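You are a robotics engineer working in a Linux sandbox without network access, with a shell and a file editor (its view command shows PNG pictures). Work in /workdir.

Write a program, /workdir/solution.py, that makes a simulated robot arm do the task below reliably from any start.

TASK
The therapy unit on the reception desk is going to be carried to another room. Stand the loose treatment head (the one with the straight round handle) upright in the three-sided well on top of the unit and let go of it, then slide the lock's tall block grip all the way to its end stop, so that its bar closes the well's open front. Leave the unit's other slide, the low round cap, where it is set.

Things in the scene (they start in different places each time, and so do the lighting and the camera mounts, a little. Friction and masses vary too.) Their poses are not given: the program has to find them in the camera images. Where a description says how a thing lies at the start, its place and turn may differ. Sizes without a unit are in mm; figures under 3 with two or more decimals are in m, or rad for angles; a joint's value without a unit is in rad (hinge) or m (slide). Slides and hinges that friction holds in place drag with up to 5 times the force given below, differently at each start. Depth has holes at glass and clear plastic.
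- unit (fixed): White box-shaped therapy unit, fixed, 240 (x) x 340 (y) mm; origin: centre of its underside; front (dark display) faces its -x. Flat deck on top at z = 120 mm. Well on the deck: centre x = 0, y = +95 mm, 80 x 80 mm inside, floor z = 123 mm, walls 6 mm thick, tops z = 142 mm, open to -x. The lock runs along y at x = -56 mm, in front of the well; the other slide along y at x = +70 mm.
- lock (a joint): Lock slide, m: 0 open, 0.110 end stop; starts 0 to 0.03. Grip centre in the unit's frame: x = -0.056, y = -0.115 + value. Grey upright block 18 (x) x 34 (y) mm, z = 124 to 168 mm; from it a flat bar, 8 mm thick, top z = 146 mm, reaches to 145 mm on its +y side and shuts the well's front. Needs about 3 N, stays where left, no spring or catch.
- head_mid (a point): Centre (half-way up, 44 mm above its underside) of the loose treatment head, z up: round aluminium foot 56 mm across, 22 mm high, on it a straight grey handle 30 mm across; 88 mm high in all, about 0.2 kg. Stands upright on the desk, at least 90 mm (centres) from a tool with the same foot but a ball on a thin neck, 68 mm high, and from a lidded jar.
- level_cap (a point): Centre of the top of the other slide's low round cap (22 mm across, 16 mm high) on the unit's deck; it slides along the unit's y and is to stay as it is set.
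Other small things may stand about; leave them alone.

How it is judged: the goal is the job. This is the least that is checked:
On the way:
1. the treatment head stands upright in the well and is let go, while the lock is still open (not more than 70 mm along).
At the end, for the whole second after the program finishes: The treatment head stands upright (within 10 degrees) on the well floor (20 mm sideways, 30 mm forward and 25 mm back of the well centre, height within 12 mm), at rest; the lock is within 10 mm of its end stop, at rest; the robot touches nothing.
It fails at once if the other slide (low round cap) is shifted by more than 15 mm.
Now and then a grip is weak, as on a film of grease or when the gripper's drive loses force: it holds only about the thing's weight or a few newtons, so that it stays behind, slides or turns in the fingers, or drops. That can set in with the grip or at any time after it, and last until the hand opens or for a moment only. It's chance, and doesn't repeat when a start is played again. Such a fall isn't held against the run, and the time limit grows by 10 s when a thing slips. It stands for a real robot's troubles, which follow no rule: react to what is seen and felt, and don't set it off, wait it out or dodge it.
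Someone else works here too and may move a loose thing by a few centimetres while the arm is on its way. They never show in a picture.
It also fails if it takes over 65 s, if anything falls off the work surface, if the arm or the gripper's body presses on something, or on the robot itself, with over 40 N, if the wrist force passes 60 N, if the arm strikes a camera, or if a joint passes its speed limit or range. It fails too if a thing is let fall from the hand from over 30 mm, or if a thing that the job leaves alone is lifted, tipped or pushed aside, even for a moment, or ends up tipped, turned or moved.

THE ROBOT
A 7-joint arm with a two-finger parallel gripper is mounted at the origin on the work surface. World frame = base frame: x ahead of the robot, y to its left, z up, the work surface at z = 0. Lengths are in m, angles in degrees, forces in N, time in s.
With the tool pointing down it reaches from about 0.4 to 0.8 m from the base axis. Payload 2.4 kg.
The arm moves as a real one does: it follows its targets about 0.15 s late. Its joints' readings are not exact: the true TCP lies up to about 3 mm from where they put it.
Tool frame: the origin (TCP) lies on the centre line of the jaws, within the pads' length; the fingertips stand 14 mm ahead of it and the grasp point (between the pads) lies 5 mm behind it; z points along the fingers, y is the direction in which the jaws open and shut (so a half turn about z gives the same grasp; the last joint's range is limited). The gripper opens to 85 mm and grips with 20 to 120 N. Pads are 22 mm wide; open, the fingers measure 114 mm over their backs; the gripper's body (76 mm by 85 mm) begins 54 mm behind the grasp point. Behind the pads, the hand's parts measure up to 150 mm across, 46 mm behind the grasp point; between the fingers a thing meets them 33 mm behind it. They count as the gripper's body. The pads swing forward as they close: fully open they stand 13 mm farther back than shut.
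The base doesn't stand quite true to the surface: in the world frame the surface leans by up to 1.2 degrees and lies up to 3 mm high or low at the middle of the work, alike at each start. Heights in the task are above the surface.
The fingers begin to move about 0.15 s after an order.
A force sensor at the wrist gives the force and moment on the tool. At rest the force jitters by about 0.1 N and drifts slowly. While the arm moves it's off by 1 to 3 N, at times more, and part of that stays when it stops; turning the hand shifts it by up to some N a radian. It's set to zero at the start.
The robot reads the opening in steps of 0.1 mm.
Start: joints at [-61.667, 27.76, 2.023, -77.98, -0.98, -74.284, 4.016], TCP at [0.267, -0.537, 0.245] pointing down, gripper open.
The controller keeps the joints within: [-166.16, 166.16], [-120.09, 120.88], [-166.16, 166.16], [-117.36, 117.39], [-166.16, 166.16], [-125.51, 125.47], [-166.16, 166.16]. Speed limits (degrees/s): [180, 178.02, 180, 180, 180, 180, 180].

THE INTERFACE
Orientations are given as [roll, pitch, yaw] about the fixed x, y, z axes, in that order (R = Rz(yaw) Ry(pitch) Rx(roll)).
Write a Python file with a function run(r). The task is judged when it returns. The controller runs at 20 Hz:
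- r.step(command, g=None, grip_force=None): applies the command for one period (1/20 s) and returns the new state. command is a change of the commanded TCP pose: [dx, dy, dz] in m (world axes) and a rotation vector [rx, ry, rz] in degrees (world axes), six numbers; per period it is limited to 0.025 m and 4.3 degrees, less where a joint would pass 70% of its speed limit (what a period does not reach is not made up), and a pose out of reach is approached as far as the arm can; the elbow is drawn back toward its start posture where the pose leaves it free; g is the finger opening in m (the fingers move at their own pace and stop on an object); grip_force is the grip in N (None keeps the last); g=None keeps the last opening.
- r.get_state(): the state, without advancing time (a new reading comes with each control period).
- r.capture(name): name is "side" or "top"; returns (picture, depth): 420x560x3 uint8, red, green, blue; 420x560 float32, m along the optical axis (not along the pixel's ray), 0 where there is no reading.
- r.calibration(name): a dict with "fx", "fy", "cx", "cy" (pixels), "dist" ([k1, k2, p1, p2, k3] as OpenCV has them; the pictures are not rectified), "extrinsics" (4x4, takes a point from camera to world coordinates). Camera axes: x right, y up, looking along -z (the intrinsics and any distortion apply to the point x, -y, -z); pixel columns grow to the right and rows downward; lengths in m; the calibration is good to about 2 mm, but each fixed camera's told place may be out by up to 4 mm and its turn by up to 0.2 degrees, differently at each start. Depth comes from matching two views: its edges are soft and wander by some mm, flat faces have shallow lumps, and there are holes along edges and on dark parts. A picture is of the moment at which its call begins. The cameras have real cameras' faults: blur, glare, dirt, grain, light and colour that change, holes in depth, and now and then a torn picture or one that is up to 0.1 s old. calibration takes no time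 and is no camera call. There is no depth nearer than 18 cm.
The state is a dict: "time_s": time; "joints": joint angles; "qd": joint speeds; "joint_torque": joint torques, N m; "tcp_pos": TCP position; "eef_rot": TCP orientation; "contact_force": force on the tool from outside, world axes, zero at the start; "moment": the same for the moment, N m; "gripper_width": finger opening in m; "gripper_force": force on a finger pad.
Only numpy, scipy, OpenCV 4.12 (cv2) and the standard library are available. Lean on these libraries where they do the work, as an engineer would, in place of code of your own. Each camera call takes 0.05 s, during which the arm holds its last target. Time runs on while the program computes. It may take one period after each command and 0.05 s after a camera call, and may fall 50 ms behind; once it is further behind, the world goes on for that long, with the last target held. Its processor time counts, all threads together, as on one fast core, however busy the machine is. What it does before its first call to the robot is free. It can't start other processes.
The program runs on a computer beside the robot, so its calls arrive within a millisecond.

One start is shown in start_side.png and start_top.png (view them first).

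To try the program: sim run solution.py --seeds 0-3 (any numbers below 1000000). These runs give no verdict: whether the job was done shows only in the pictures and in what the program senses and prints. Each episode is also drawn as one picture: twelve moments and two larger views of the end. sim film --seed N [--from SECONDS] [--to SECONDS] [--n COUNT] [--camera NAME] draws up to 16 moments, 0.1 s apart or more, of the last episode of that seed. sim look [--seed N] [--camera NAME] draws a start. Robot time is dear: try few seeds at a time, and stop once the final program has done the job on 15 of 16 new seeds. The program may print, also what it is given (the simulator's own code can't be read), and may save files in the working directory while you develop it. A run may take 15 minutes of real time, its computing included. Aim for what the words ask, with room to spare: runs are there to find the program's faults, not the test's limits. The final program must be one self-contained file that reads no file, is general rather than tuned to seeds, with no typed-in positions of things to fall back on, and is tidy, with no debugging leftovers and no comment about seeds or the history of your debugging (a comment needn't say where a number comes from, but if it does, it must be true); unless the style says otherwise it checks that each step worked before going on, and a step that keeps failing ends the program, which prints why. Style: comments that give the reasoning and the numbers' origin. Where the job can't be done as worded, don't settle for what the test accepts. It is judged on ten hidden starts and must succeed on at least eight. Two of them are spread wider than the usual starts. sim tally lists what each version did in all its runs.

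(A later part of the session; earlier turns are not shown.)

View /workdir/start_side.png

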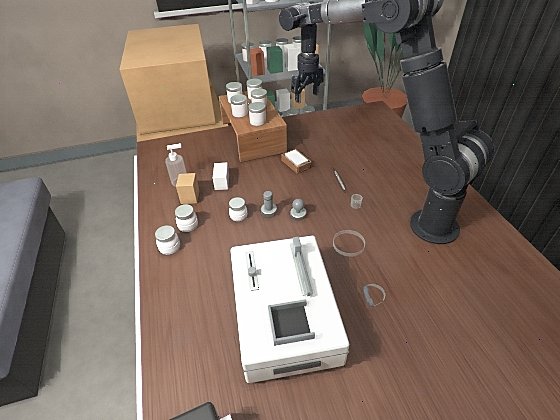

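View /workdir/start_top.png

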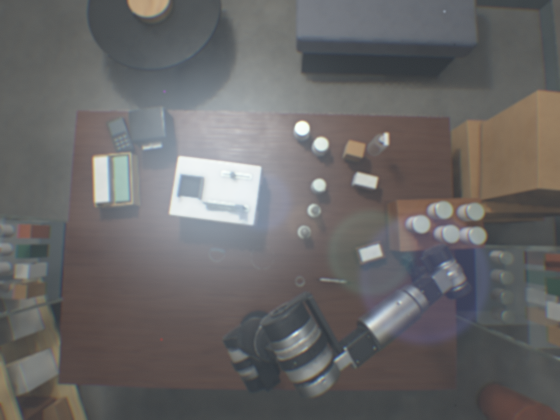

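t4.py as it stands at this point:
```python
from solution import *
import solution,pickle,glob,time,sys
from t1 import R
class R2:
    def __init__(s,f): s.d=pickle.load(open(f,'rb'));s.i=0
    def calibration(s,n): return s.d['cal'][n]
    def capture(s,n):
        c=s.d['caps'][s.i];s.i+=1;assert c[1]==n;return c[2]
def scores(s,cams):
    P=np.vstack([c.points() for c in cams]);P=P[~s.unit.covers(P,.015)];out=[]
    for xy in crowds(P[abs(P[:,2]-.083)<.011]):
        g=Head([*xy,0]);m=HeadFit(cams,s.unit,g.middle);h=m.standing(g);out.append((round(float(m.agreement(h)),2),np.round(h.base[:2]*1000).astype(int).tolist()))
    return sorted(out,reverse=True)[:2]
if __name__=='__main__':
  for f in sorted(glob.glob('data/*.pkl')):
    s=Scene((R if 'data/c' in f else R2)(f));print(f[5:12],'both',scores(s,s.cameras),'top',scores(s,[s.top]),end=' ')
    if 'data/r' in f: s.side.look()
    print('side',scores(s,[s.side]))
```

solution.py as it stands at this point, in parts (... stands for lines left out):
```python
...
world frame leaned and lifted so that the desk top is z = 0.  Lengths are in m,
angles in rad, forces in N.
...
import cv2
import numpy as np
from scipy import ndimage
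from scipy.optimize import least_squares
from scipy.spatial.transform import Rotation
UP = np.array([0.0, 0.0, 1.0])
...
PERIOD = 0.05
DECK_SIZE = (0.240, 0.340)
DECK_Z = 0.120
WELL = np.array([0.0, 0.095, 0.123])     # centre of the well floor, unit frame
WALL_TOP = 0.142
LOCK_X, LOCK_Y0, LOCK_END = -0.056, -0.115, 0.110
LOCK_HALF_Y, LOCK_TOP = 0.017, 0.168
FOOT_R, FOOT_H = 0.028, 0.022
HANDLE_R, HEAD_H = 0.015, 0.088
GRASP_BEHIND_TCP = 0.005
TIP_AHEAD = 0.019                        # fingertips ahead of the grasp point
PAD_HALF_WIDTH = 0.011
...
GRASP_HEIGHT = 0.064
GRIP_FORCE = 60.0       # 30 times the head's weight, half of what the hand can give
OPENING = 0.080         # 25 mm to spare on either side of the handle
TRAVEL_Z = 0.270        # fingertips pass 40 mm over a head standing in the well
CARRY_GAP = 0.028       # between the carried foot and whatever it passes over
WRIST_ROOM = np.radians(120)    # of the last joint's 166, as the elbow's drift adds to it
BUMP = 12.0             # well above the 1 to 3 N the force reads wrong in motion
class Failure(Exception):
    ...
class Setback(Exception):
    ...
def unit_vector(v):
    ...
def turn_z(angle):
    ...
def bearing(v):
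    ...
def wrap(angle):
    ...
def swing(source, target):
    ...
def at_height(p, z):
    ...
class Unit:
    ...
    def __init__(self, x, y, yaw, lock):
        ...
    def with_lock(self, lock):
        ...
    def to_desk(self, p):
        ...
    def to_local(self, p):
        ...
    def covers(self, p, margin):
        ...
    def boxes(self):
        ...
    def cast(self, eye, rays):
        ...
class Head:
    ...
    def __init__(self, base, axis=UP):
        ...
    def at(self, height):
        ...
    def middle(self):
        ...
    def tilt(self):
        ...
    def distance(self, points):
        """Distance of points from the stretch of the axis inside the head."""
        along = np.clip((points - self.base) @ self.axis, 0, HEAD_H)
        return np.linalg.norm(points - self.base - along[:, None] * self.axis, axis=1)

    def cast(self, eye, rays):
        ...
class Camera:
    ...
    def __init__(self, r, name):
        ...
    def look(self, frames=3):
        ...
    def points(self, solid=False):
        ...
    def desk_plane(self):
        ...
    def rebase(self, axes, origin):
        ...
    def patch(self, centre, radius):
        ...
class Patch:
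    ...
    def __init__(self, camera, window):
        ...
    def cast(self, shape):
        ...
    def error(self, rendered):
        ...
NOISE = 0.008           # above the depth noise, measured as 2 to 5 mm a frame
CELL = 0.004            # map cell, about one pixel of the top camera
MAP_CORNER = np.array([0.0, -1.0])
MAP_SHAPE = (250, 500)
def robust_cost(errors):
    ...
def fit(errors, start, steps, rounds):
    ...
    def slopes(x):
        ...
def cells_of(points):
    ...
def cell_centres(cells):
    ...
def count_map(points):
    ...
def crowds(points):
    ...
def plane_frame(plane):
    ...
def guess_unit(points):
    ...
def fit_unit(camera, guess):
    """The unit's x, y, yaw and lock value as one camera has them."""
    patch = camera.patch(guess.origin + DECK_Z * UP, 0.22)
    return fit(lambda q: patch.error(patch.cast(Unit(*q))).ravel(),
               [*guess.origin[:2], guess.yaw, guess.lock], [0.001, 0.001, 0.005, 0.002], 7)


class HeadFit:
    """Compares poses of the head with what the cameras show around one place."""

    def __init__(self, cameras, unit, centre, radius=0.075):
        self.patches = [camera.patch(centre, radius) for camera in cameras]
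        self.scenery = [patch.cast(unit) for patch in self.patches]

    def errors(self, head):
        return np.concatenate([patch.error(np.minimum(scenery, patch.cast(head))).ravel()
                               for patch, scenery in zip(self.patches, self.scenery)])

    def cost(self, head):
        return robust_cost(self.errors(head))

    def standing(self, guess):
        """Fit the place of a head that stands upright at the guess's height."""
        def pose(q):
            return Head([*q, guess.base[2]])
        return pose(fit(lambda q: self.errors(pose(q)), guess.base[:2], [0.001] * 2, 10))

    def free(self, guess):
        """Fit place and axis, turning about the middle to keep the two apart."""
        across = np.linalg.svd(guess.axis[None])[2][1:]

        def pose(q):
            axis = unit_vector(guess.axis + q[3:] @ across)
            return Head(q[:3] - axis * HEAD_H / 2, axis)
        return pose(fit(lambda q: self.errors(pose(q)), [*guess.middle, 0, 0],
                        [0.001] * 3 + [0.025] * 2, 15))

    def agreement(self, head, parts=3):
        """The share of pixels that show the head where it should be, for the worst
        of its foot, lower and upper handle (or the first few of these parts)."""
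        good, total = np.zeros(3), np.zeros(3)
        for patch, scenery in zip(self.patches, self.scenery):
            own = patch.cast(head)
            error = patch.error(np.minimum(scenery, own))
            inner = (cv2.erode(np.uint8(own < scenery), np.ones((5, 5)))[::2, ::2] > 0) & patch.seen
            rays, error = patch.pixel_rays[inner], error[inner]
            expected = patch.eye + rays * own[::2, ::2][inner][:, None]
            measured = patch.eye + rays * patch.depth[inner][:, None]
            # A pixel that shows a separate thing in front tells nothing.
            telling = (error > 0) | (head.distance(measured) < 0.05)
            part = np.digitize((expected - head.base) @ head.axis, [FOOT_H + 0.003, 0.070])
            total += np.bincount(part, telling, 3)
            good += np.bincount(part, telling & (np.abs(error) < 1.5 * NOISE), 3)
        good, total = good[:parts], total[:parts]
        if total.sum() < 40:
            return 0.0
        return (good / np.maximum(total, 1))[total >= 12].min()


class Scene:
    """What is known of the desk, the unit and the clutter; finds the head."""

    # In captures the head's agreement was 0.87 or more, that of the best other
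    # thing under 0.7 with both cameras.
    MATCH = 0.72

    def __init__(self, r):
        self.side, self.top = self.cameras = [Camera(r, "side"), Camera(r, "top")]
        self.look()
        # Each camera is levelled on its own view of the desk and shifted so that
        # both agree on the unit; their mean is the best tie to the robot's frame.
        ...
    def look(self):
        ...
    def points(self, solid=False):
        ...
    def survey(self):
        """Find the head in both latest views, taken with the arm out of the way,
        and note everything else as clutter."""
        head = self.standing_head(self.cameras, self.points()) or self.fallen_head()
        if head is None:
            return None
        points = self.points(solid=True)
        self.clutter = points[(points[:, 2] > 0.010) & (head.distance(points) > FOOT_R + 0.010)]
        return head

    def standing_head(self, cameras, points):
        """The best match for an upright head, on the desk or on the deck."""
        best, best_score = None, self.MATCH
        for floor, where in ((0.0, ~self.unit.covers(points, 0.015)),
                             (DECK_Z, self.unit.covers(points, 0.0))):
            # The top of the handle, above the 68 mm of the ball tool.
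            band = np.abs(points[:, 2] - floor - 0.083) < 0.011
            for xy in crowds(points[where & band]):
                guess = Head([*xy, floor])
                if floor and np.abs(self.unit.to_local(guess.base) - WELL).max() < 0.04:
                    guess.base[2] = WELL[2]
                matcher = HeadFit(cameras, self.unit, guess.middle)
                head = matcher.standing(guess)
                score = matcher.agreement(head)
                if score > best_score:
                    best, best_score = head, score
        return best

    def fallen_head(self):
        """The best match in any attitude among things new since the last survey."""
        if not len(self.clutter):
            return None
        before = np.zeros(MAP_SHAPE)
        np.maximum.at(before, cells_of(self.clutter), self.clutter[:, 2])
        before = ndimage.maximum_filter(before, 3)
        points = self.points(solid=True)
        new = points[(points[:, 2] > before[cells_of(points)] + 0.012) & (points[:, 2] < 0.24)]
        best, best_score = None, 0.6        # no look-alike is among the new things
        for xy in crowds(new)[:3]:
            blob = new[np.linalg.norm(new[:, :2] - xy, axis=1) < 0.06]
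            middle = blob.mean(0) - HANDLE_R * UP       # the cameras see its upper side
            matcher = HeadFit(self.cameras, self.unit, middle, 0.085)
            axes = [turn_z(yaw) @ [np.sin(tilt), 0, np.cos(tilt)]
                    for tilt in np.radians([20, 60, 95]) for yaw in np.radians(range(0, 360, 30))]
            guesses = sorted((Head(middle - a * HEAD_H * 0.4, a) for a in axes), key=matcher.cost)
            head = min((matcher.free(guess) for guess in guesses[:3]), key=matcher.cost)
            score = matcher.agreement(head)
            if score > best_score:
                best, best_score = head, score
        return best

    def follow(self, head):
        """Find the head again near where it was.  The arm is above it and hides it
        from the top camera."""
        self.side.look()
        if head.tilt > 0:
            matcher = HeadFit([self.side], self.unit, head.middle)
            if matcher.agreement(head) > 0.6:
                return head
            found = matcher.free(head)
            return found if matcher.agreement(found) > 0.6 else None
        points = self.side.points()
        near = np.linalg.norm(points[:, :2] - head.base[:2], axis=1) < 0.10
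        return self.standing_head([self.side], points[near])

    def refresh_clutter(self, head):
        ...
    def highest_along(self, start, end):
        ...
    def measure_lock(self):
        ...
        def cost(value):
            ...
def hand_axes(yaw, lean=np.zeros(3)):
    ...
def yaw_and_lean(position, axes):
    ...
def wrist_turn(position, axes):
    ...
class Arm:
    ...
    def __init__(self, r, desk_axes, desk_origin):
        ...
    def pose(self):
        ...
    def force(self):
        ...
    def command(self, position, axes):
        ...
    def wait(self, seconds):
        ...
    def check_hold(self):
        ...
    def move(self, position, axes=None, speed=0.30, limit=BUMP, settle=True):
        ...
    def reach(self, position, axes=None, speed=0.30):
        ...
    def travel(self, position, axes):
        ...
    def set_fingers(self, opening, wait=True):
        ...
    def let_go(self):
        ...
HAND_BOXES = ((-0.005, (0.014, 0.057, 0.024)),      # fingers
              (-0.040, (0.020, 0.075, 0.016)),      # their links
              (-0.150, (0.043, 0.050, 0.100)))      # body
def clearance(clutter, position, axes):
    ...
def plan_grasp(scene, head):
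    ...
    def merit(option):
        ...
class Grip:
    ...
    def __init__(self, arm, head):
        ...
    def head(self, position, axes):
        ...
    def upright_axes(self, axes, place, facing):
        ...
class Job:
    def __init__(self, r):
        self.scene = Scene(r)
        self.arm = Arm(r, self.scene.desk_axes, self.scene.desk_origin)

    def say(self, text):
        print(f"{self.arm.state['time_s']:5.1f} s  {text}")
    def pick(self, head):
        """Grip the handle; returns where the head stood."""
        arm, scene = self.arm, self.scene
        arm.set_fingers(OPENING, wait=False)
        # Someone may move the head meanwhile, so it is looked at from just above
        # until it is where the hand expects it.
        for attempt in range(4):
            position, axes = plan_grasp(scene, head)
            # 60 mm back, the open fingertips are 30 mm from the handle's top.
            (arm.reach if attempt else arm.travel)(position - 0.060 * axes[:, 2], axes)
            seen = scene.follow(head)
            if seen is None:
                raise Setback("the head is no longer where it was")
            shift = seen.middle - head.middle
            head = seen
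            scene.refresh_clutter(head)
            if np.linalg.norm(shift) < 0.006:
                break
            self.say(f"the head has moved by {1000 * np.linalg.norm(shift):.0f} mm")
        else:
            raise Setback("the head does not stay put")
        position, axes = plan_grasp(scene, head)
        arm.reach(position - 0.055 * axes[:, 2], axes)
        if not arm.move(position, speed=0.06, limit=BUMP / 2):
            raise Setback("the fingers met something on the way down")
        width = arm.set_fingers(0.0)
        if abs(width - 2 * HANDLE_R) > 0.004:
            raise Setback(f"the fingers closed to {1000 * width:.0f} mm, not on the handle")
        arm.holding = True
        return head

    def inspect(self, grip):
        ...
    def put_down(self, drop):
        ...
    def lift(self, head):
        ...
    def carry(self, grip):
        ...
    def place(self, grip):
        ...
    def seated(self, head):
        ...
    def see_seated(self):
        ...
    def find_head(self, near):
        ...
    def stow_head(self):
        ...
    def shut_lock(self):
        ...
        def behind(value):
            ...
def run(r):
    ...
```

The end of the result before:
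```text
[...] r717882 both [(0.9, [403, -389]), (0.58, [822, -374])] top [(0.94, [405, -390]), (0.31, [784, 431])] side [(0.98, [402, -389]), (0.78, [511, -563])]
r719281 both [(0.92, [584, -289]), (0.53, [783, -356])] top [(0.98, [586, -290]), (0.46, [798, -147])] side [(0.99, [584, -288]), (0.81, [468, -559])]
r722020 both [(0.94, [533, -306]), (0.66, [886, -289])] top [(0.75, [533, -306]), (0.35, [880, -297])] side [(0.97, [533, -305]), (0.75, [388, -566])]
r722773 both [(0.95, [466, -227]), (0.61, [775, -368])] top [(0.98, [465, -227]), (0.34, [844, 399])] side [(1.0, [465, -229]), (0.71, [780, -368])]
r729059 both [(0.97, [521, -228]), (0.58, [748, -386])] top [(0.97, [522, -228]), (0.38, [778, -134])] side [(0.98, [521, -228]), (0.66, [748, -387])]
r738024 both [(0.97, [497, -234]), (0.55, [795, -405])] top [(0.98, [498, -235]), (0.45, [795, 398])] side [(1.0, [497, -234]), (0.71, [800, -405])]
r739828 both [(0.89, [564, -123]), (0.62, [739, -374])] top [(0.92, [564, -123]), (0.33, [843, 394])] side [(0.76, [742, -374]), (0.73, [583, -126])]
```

```bash
cd /workdir; python3 - <<'E'
s=open('solution.py').read()
a=s.index("            inner = (cv2.erode(");b=s.index("        good, total = good[:parts]")
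s=s[:a]+'''            # A separate thing in front, and the smear round its edge, tell nothing.
            measured = patch.eye + patch.pixel_rays * patch.depth[..., None]
            hidden = (patch.depth < own[::2, ::2]) & (own < np.inf)[::2, ::2] & (head.distance(measured) > 0.05)
            inner = cv2.erode(np.uint8(own < scenery), np.ones((5, 5)))[::2, ::2] > 0
            inner &= patch.seen & ~ndimage.binary_dilation(hidden, iterations=2)
            expected = patch.eye + patch.pixel_rays[inner] * own[::2, ::2][inner][:, None]
            part = np.digitize((expected - head.base) @ head.axis, [FOOT_H + 0.003, 0.070])
            total += np.bincount(part, minlength=3)
            good += np.bincount(part, np.abs(error[inner]) < 1.5 * NOISE, minlength=3)
'''+s[b:]
s=s.replace("along[:, None] * self.axis, axis=1)","along[..., None] * self.axis, axis=-1)")
a=s.index("    def standing_head");b=s.index("    def fallen_head")
s=s[:a]+'''    def standing_head(self, cameras, near=None):
        """The best match for an upright head on the desk or the deck, anywhere or
        within 0.1 m of a place."""
        points, solid = (np.vstack([c.points(kind) for c in cameras]) for kind in (False, True))
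        if near is not None:
            points = points[np.linalg.norm(points[:, :2] - near[:2], axis=1) < 0.10]
        best, best_score = None, self.MATCH
        for floor, where in ((0.0, ~self.unit.covers(points, 0.015)),
                             (DECK_Z, self.unit.covers(points, 0.0))):
            # The top of the handle, above the 68 mm of the ball tool.
            band = np.abs(points[:, 2] - floor - 0.083) < 0.011
            level = solid[np.abs(solid[:, 2] - floor - 0.073) < 0.020]
            for xy in crowds(points[where & band]):
                guess = Head([*xy, floor])
                if floor and np.abs(self.unit.to_local(guess.base) - WELL).max() < 0.04:
                    guess.base[2] = WELL[2]
                matcher = HeadFit(cameras, self.unit, guess.middle)
                head = matcher.standing(guess)
                # Unlike a box or a jar, the handle has only air around it.
                radius = np.linalg.norm(level[:, :2] - head.base[:2], axis=1)
                if ((radius > 0.026) & (radius < 0.045)).sum() > 0.2 * (radius < 0.026).sum():
                    continue
                score = matcher.agreement(head)
                if score > best_score:
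                    best, best_score = head, score
        return best

'''+s[b:]
s=s.replace("self.standing_head(self.cameras, self.points())","self.standing_head(self.cameras)")
s=s.replace('''        points = self.side.points()
        near = np.linalg.norm(points[:, :2] - head.base[:2], axis=1) < 0.10
        return self.standing_head([self.side], points[near])
''','''        return self.standing_head([self.side], head.base)
''')
s=s.replace('''            if seen is None:
                raise Setback("the head is no longer where it was")
''','''            if seen is None:
                # It was moved far, or the unit hides it from the side camera.  If a
                # fresh survey has since found it, that is the place to trust.
                if self.missed:
                    break
                self.missed = True
                raise Setback("the head is not seen under the hand")
''')
s=s.replace('''self.scene.desk_origin)

    def say''','''self.scene.desk_origin)
        self.missed = False     # whether the side camera has failed to show the head

    def say''')
open('solution.py','w').write(s)
s=open('t4.py').read()
s=s.replace("out.append((round(float(m.agreement(h)),2),","S=np.vstack([c.points(True) for c in cams]);S=S[abs(S[:,2]-.073)<.02];rr=np.linalg.norm(S[:,:2]-h.base[:2],axis=1);out.append((round(float(m.agreement(h)),2),int(((rr>.026)&(rr<.045)).sum()),int((rr<.026).sum()),").replace("[:2]\nif","[:3]\nif").replace(",np.round(h.base[:2]*1000).astype(int).tolist()","")
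open('t4.py','w').write(s)
E
python3 t4.py
```

```text
c179921 both [(0.97, 0, 85), (0.56, 156, 302), (0.52, 141, 116)] top [(0.93, 0, 17), (0.41, 47, 32), (0.4, 10, 25)] side [(1.0, 0, 68), (0.7, 83, 187), (0.69, 101, 85)]
c179921 both [(0.93, 0, 63), (0.61, 143, 282), (0.6, 116, 137)] top [(0.95, 0, 20), (0.46, 40, 40), (0.35, 34, 44)] side [(0.85, 0, 43), (0.72, 48, 86), (0.7, 63, 184)]
c179921 both [(0.96, 0, 68), (0.67, 104, 291), (0.56, 54, 122)] top [(0.86, 0, 16), (0.42, 16, 50), (0.42, 16, 32)] side [(1.0, 0, 52), (0.75, 43, 201), (0.66, 83, 90)]
c179921 both [(0.99, 0, 76), (0.6, 114, 137), (0.6, 113, 128)] top [(1.0, 0, 19), (0.5, 30, 37), (0.42, 15, 39)] side [(1.0, 0, 57), (0.74, 50, 68), (0.69, 97, 90)]
c179921 both [(0.93, 0, 75), (0.6, 170, 293), (0.6, 59, 117)] top [(0.92, 0, 14), (0.49, 18, 19), (0.47, 28, 48)] side [(0.92, 0, 61), (0.76, 99, 93), (0.7, 91, 190)]
c179921 both [(0.87, 0, 76), (0.61, 157, 291), (0.54, 58, 125)] top [(0.97, 0, 18), (0.39, 31, 37), (0.34, 33, 35)] side [(0.87, 0, 58), (0.78, 79, 177), (0.68, 93, 87)]
r706764 both [(0.98, 0, 71), (0.64, 154, 281), (0.6, 58, 105)] top [(0.97, 0, 21), (0.4, 14, 26), (0.35, 16, 22)] side [(1.0, 0, 48), (0.95, 0, 63), (0.79, 12, 68)]
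r710820 both [(0.87, 0, 77), (0.58, 188, 291), (0.51, 112, 101)] top [(0.94, 0, 17), (0.39, 10, 37), (0.34, 26, 60)] side [(0.92, 0, 53), (0.82, 88, 182), (0.65, 51, 97)]
r714390 both [(0.97, 0, 76), (0.59, 161, 287), (0.54, 73, 124)] top [(0.96, 0, 18), (0.38, 59, 29), (0.38, 23, 104)] side [(0.89, 0, 59), (0.75, 107, 156), (0.57, 58, 84)]
r717882 both [(0.9, 0, 59), (0.55, 142, 288), (0.55, 56, 120)] top [(0.94, 0, 17), (0.31, 33, 32), (0.28, 8, 14)] side [(0.98, 0, 47), (0.78, 51, 93), (0.77, 63, 97)]
r719281 both [(0.92, 0, 85), (0.57, 57, 118), (0.54, 133, 115)] top [(0.98, 0, 19), (0.46, 31, 102), (0.41, 26, 44)] side [(0.99, 0, 65), (0.86, 41, 86), (0.59, 89, 83)]
r722020 both [(0.94, 0, 64), (0.66, 94, 299), (0.52, 109, 114)] top [(0.75, 0, 16), (0.35, 35, 120), (0.35, 25, 28)] side [(0.97, 0, 50), (0.74, 61, 81), (0.68, 42, 197)]
r722773 both [(0.95, 0, 82), (0.6, 176, 288), (0.52, 66, 143)] top [(0.98, 0, 17), (0.41, 5, 30), (0.34, 26, 46)] side [(1.0, 0, 70), (0.73, 89, 183), (0.69, 44, 68)]
r729059 both [(0.97, 0, 77), (0.58, 159, 294), (0.56, 112, 136)] top [(0.97, 0, 18), (0.41, 21, 34), (0.38, 39, 83)] side [(0.98, 0, 56), (0.69, 23, 74), (0.66, 85, 181)]
r738024 both [(0.97, 0, 80), (0.54, 108, 112), (0.54, 52, 98)] top [(0.98, 0, 19), (0.45, 23, 63), (0.42, 9, 31)] side [(1.0, 0, 66), (0.67, 64, 176), (0.64, 34, 81)]
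r739828 both [(0.89, 0, 95), (0.62, 166, 306), (0.52, 111, 123)] top [(0.92, 0, 19), (0.39, 14, 23), (0.35, 6, 15)] side [(0.76, 88, 194), (0.73, 0, 69), (0.56, 0, 58)]
```

```bash
cd /workdir; cat > t5.py <<'E'
from t4 import *
s=Scene(R2('data/r739828.pkl'));row=[]
for k in range(2):
    s.side.look();P=s.side.points();P=P[~s.unit.covers(P,.015)]
    for xy in crowds(P[abs(P[:,2]-.083)<.011]):
        g=Head([*xy,0]);m=HeadFit([s.side],s.unit,g.middle);h=m.standing(g);sc=m.agreement(h);print(k,h.base.round(3),round(sc,2),[round(m.agreement(h,p),2) for p in(1,2)])
        if abs(xy[1]+.125)<.03 and abs(xy[0]-.58)<.03:
            p=m.patches[0];e=p.error(np.minimum(m.scenery[0],p.cast(h)))
            row.append(np.vstack([cv2.resize(np.clip(a,0,255).astype(np.uint8),(400,400),interpolation=0) for a in(e*3000+128,np.nan_to_num(p.depth-.9)*700)]))
cv2.imwrite('pics/a.png',np.hstack(row))
E
python3 t5.py
```

View /workdir/pics/a.png

```text
0 [ 0.742 -0.374  0.   ] 0.76 [np.float64(0.76), np.float64(0.76)]
0 [ 0.583 -0.126  0.   ] 0.73 [0.0, 0.0]
0 [ 0.362 -0.57   0.   ] 0.56 [np.float64(0.56), np.float64(0.56)]
1 [ 0.74  -0.373  0.   ] 0.62 [np.float64(0.62), np.float64(0.62)]
1 [ 0.583 -0.127  0.   ] 0.9 [0.0, 0.0]
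1 [ 0.381 -0.571  0.   ] 0.62 [np.float64(0.62), np.float64(0.62)]
```

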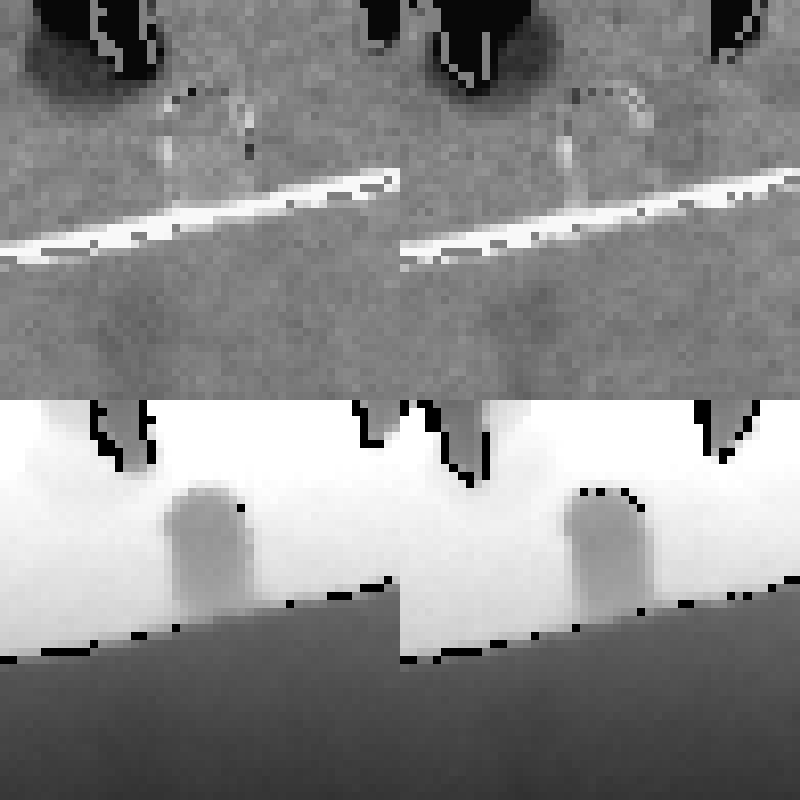

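```bash
cd /workdir; python3 - <<'E'
s=open('solution.py').read()
a=s.index("            # A separate thing in front, and");b=s.index("            part = np.digitize")
s=s[:a]+'''            inner = cv2.erode(np.uint8(own < scenery), np.ones((5, 5)))[::2, ::2] > 0
            own, scenery = own[::2, ::2], scenery[::2, ::2]
            # A separate thing in front, and the smear round its edge, tell nothing.
            apart = head.distance(patch.eye + patch.pixel_rays * patch.depth[..., None]) > 0.05
            hidden = np.isfinite(own) & ((scenery < own) | (apart & (patch.depth < own)))
            inner &= patch.seen & ~ndimage.binary_dilation(hidden, iterations=2)
            expected = patch.eye + patch.pixel_rays[inner] * own[inner][:, None]
'''+s[b:]
s=s.replace('''    # In captures the head's agreement was 0.87 or more, that of the best other
    # thing under 0.7 with both cameras.
    MATCH = 0.72
''','''    # With both cameras the head's agreement was measured at 0.85 or more, and that
    # of other things at under 0.7 even before the test for air around the handle.
    MATCH = 0.7
''')
open('solution.py','w').write(s)
E
python3 t5.py
cat > drop.txt <<'E'

_step=_R.step
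def step(s,cmd,g=None,grip_force=None):
    st=s.r.get_state()
    if not hasattr(s,'n'): s.n=0;s.mode=MODES[int(abs(s.r.calibration('side')['extrinsics'][0,3])*1e6)]
    p=st['tcp_pos']
    if s.n==0 and st['gripper_force']>20 and s.mode(p): s.n=1;g=0.04;print('   forced drop at',p.round(3),st['time_s'])
    elif s.n:
        s.n+=1
        if s.n==7: g=0.0
    return _step(s,cmd,g,grip_force)
_R.step=step
MODES={738024:lambda p:p[2]>.17, 729059:lambda p:p[1]>-.11, 706764:lambda p:p[1]>.03, 714390:lambda p:p[1]>.12}
E
python3 mk.py drop.txt; sim run dev.py --seeds 10-12;  sim run dev.py --seeds 14
```

```text
0 [ 0.742 -0.374  0.   ] 0.76 [np.float64(0.76), np.float64(0.76)]
0 [ 0.583 -0.126  0.   ] 0.95 [0.0, 0.0]
0 [ 0.362 -0.57   0.   ] 0.56 [np.float64(0.56), np.float64(0.56)]
1 [ 0.74  -0.373  0.   ] 0.62 [np.float64(0.62), np.float64(0.62)]
1 [ 0.583 -0.127  0.   ] 0.95 [0.0, 0.0]
1 [ 0.381 -0.571  0.   ] 0.62 [np.float64(0.62), np.float64(0.62)]
seed 10: stopped at 44.12 s: the program stopped with an error, or used up its computing time (44.12 s, 0.97 s of it while the program computed)
  peaks (forces smoothed over 0.04 s; joint_speed as a share of its limit): {'wrist_N': 24.39, 'joint_speed': 0.35}
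  printed:
    Traceback (most recent call last):
      File "/workdir/dev.py", line 988, in run
        pickle.dump(dict(log=_r.log,caps=_r.caps,cal=cal),open(name,'wb'))
        ~~~~~~~~~~~^^^^^^^^^^^^^^^^^^^^^^^^^^^^^^^^^^^^^^^^^^^^^^^^^^^^^^^
    OSError: [Errno 27] File too large
       [1.0] survey unit [606.5, 105.7] -8 12.5 head ([497.1, -234.6, 0.0], array([0., 0., 1.]), np.float64(0.98))
       [4.1] follow [497.1, -234.6, 0.0] -> ([-0.2, 1.5, 0.0], np.float64(0.98))
       [7.8] grip [-0.4, 0.2, 64.4] -> [5.2, 1.2, 61.7] [ 0. -0. -1.] w 28.7 f 59
       forced drop at [ 0.499 -0.233  0.171] 8.4167
      9.5 s  the head slipped out of the fingers
       [11.4] follow [496.9, -233.1, 0.0] -> None
       [14.8] survey unit [606.5, 105.7] -8 12.5 head ([566.0, -202.8, 29.6], array([ 0.83,  0.54, -0.15]), np.float64(0.99))
       [18.6] follow [566.0, -202.8, 29.6] -> ([0.0, 0.0, 0.0], np.float64(1.0))
       [22.3] grip [-63.4, -0.5, 14.0] -> [-64.4, 0.8, 12.1] [ 0.99 -0.12 -0.07] w 28.1 f 61
       [23.7] grip [-64.4, 0.8, 12.1] -> [-62.1, 0.5, 21.8] [ 0.99 -0.12 -0.07] w 28.0 f 60
       [26.1] grip [-62.1, 0.5, 21.8] -> [-65.1, 2.6, 24.0] [ 0.99 -0.12 -0.07] w 28.0 f 60
       [27.5] grip [-65.1, 2.6, 24.0] -> [-63.8, 2.6, 25.6] [ 0.98 -0.1  -0.18] w 28.0 f 60
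       [29.4] grip [-63.8, 2.6, 25.6] -> [-65.5, -1.1, 24.3] [ 0.98 -0.1  -0.18] w 28.0 f 60
       [32.0] guard {'speed': 0.012, 'limit': 4.0} hit left [-0.2, 0.2, -6.8] F [ 1.  -0.4  4.1]
       [33.8] follow [619.7, 199.8, 123.0] -> ([-0.3, 2.5, 0.0], np.float64(0.99))
     33.6 s  the head stands in the well
       [42.1] guard {'speed': 0.012, 'limit': 15.0} hit left [1.6, 15.9, 0.0] F [-0.9 -5.5  1.4]
     43.8 s  the lock is seen at 110 of 110 mm
       [44.1] follow [619.7, 199.8, 123.0] -> ([-0.6, 2.2, 0.0], np.float64(0.98))
     43.8 s  done
    data/r738024.pkl jmax [ 64.  56.  38.  98.  69. 102. 125.]
seed 11: stopped at 46.94 s: the program stopped with an error, or used up its computing time (46.94 s, 1.14 s of it while the program computed)
  peaks (forces smoothed over 0.04 s; joint_speed as a share of its limit): {'wrist_N': 20.94, 'joint_speed': 0.35}
  printed:
    Traceback (most recent call last):
      File "/workdir/dev.py", line 988, in run
        pickle.dump(dict(log=_r.log,caps=_r.caps,cal=cal),open(name,'wb'))
        ~~~~~~~~~~~^^^^^^^^^^^^^^^^^^^^^^^^^^^^^^^^^^^^^^^^^^^^^^^^^^^^^^^
    OSError: [Errno 27] File too large
       [1.1] survey unit [547.9, 133.7] -11 26.2 head ([520.8, -228.0, 0.0], array([0., 0., 1.]), np.float64(0.98))
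       [4.2] follow [520.8, -228.0, 0.0] -> ([0.2, -0.5, 0.0], np.float64(0.91))
       [7.9] grip [-0.4, 0.1, 64.3] -> [2.8, 0.4, 62.9] [ 0. -0. -1.] w 28.7 f 59
       [9.3] grip [2.8, 0.4, 62.9] -> [-1.6, 0.4, 61.6] [ 0. -0. -1.] w 28.7 f 59
       forced drop at [ 0.523 -0.105  0.232] 10.1083
     11.0 s  the head slipped out of the fingers
       [13.0] follow [521.0, -228.5, 0.0] -> None
       [17.1] survey unit [547.9, 133.7] -11 26.2 head ([527.1, -104.3, 31.8], array([-0.33, -0.93, -0.18]), np.float64(1.0))
       [21.2] follow [527.1, -104.3, 31.8] -> ([0.0, 0.0, 0.0], np.float64(1.0))
       [24.9] grip [58.2, -0.2, 35.2] -> [57.8, -0.9, 35.3] [-0.91  0.   -0.42] w 28.0 f 62
       [26.3] grip [57.8, -0.9, 35.3] -> [57.0, 0.7, 35.1] [-0.91  0.   -0.42] w 28.0 f 62
       [29.7] grip [57.0, 0.7, 35.1] -> [56.4, -0.5, 34.6] [-0.91  0.   -0.42] w 28.0 f 62
       [30.8] grip [56.4, -0.5, 34.6] -> [55.4, 1.1, 34.9] [-0.91  0.   -0.42] w 28.0 f 62
       [32.7] grip [55.4, 1.1, 34.9] -> [56.1, 2.7, 33.8] [-0.91  0.   -0.42] w 28.0 f 62
       [35.4] guard {'speed': 0.012, 'limit': 4.0} hit left [-0.2, 0.3, -6.5] F [-1.9 -4.2  4.8]
       [37.1] follow [565.5, 227.1, 123.0] -> ([0.0, 0.6, 0.0], np.float64(1.0))
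     37.0 s  the head stands in the well
       [44.9] guard {'speed': 0.012, 'limit': 15.0} hit left [1.4, 11.7, -0.3] F [-1.9 -6.5  1. ]
     46.6 s  the lock is seen at 111 of 110 mm
       [46.9] follow [565.5, 227.1, 123.0] -> ([0.6, 0.4, 0.0], np.float64(0.99))
     46.6 s  done
    data/r729059.pkl jmax [ 62.  41.  25. 106.  65.  98. 122.]
seed 12: stopped at 42.36 s: the program stopped with an error, or used up its computing time (42.36 s, 0.66 s of it while the program computed)
  peaks (forces smoothed over 0.04 s; joint_speed as a share of its limit): {'wrist_N': 22.97, 'joint_speed': 0.34}
  printed:
    Traceback (most recent call last):
      File "/workdir/dev.py", line 988, in run
        pickle.dump(dict(log=_r.log,caps=_r.caps,cal=cal),open(name,'wb'))
        ~~~~~~~~~~~^^^^^^^^^^^^^^^^^^^^^^^^^^^^^^^^^^^^^^^^^^^^^^^^^^^^^^^
    OSError: [Errno 27] File too large
       [0.9] survey unit [557.9, 185.4] -7 26.5 head ([501.2, -316.5, 0.0], array([0., 0., 1.]), np.float64(0.97))
       [3.8] follow [501.2, -316.5, 0.0] -> ([-0.3, -1.5, 0.0], np.float64(1.0))
       [7.5] grip [-0.7, 0.4, 64.6] -> [1.7, -0.4, 63.9] [ 0. -0. -1.] w 28.7 f 59
       [8.9] grip [1.7, -0.4, 63.9] -> [1.4, -0.8, 63.6] [ 0. -0. -1.] w 28.7 f 59
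       [11.1] grip [1.4, -0.8, 63.6] -> [0.8, -0.7, 62.9] [ 0. -0. -1.] w 28.7 f 59
       forced drop at [0.544 0.035 0.231] 11.4833
     12.4 s  the head slipped out of the fingers
       [14.3] follow [501.0, -318.0, 0.0] -> None
       [18.9] survey unit [557.9, 185.4] -7 26.5 head ([539.2, 101.4, 120.0], array([0., 0., 1.]), np.float64(0.98))
       [22.7] follow [539.2, 101.4, 120.0] -> ([-0.8, -1.0, 0.0], np.float64(1.0))
       [26.5] grip [-0.4, -0.4, 64.5] -> [-0.9, -2.0, 63.4] [ 0.  0. -1.] w 28.7 f 59
       [27.5] grip [-0.9, -2.0, 63.4] -> [0.2, -4.1, 62.6] [ 0.  0. -1.] w 28.7 f 59
       [29.2] grip [0.2, -4.1, 62.6] -> [3.1, -3.6, 63.8] [ 0.  0. -1.] w 28.7 f 59
       [31.8] guard {'speed': 0.012, 'limit': 4.0} hit left [-0.6, 0.1, -5.6] F [0.9 0.5 2.1]
       [33.6] follow [570.1, 279.6, 123.0] -> ([0.9, 0.3, 0.0], np.float64(0.99))
     33.4 s  the head stands in the well
       [40.4] guard {'speed': 0.012, 'limit': 15.0} hit left [1.6, 14.5, 0.0] F [-0.4 -6.3  2.1]
     42.1 s  the lock is seen at 110 of 110 mm
       [42.4] follow [570.1, 279.6, 123.0] -> ([0.9, 0.0, 0.0], np.float64(1.0))
     42.1 s  done
    data/r706764.pkl jmax [ 62.  38.  19. 102.   8.  82. 121.]
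seed 10 drawn, picture: /workdir/pics/film_19_10.png
seed 11 drawn, picture: /workdir/pics/film_19_11.png
seed 12 drawn, picture: /workdir/pics/film_19_12.png
3 run
seed 14: stopped at 35.80 s: the program stopped with an error, or used up its computing time (35.8 s, 4.0 s of it while the program computed)
  peaks (forces smoothed over 0.04 s; joint_speed as a share of its limit): {'wrist_N': 7.44, 'joint_speed': 0.39}
  printed:
    Traceback (most recent call last):
      File "/workdir/dev.py", line 988, in run
        pickle.dump(dict(log=_r.log,caps=_r.caps,cal=cal),open(name,'wb'))
        ~~~~~~~~~~~^^^^^^^^^^^^^^^^^^^^^^^^^^^^^^^^^^^^^^^^^^^^^^^^^^^^^^^
    OSError: [Errno 27] File too large
       [1.0] survey unit [597.0, 120.5] 8 4.7 head ([426.7, -265.6, 0.0], array([0., 0., 1.]), np.float64(0.97))
       [3.9] follow [426.7, -265.6, 0.0] -> ([-0.5, 0.7, 0.0], np.float64(0.97))
       [7.6] grip [-0.3, -0.1, 64.3] -> [4.6, 0.7, 62.6] [ 0.  0. -1.] w 28.7 f 59
       [9.0] grip [4.6, 0.7, 62.6] -> [4.0, 1.3, 62.2] [ 0.  0. -1.] w 28.7 f 59
       [11.0] grip [4.0, 1.3, 62.2] -> [3.3, 1.1, 62.1] [ 0.  0. -1.] w 28.7 f 59
       forced drop at [0.602 0.126 0.229] 12.0417
     12.9 s  the head slipped out of the fingers
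       [14.9] follow [426.2, -264.9, 0.0] -> None
       [20.1] survey unit [597.0, 120.5] 8 4.7 head ([591.4, 194.1, 149.6], array([-0.12,  0.98,  0.13]), np.float64(0.99))
     20.1 s  there is no room for the hand around the head
       [24.0] survey unit [597.0, 120.5] 8 4.7 head ([591.2, 194.2, 149.9], array([-0.12,  0.98,  0.13]), np.float64(0.99))
     24.0 s  there is no room for the hand around the head
       [27.9] survey unit [597.0, 120.5] 8 4.7 head ([591.1, 194.2, 149.6], array([-0.11,  0.98,  0.13]), np.float64(0.99))
     27.9 s  there is no room for the hand around the head
       [31.9] survey unit [597.0, 120.5] 8 4.7 head ([591.2, 194.0, 149.1], array([-0.12,  0.98,  0.13]), np.float64(1.0))
     31.9 s  there is no room for the hand around the head
       [35.8] survey unit [597.0, 120.5] 8 4.7 head ([591.1, 194.3, 149.4], array([-0.12,  0.98,  0.14]), np.float64(1.0))
    stopped: five tries did not get the head into the well
    data/r714390.pkl jmax [ 62.  32.  14. 105.   5.  84. 126.]
seed 14 drawn, picture: /workdir/pics/film_20_14.png
1 run
```

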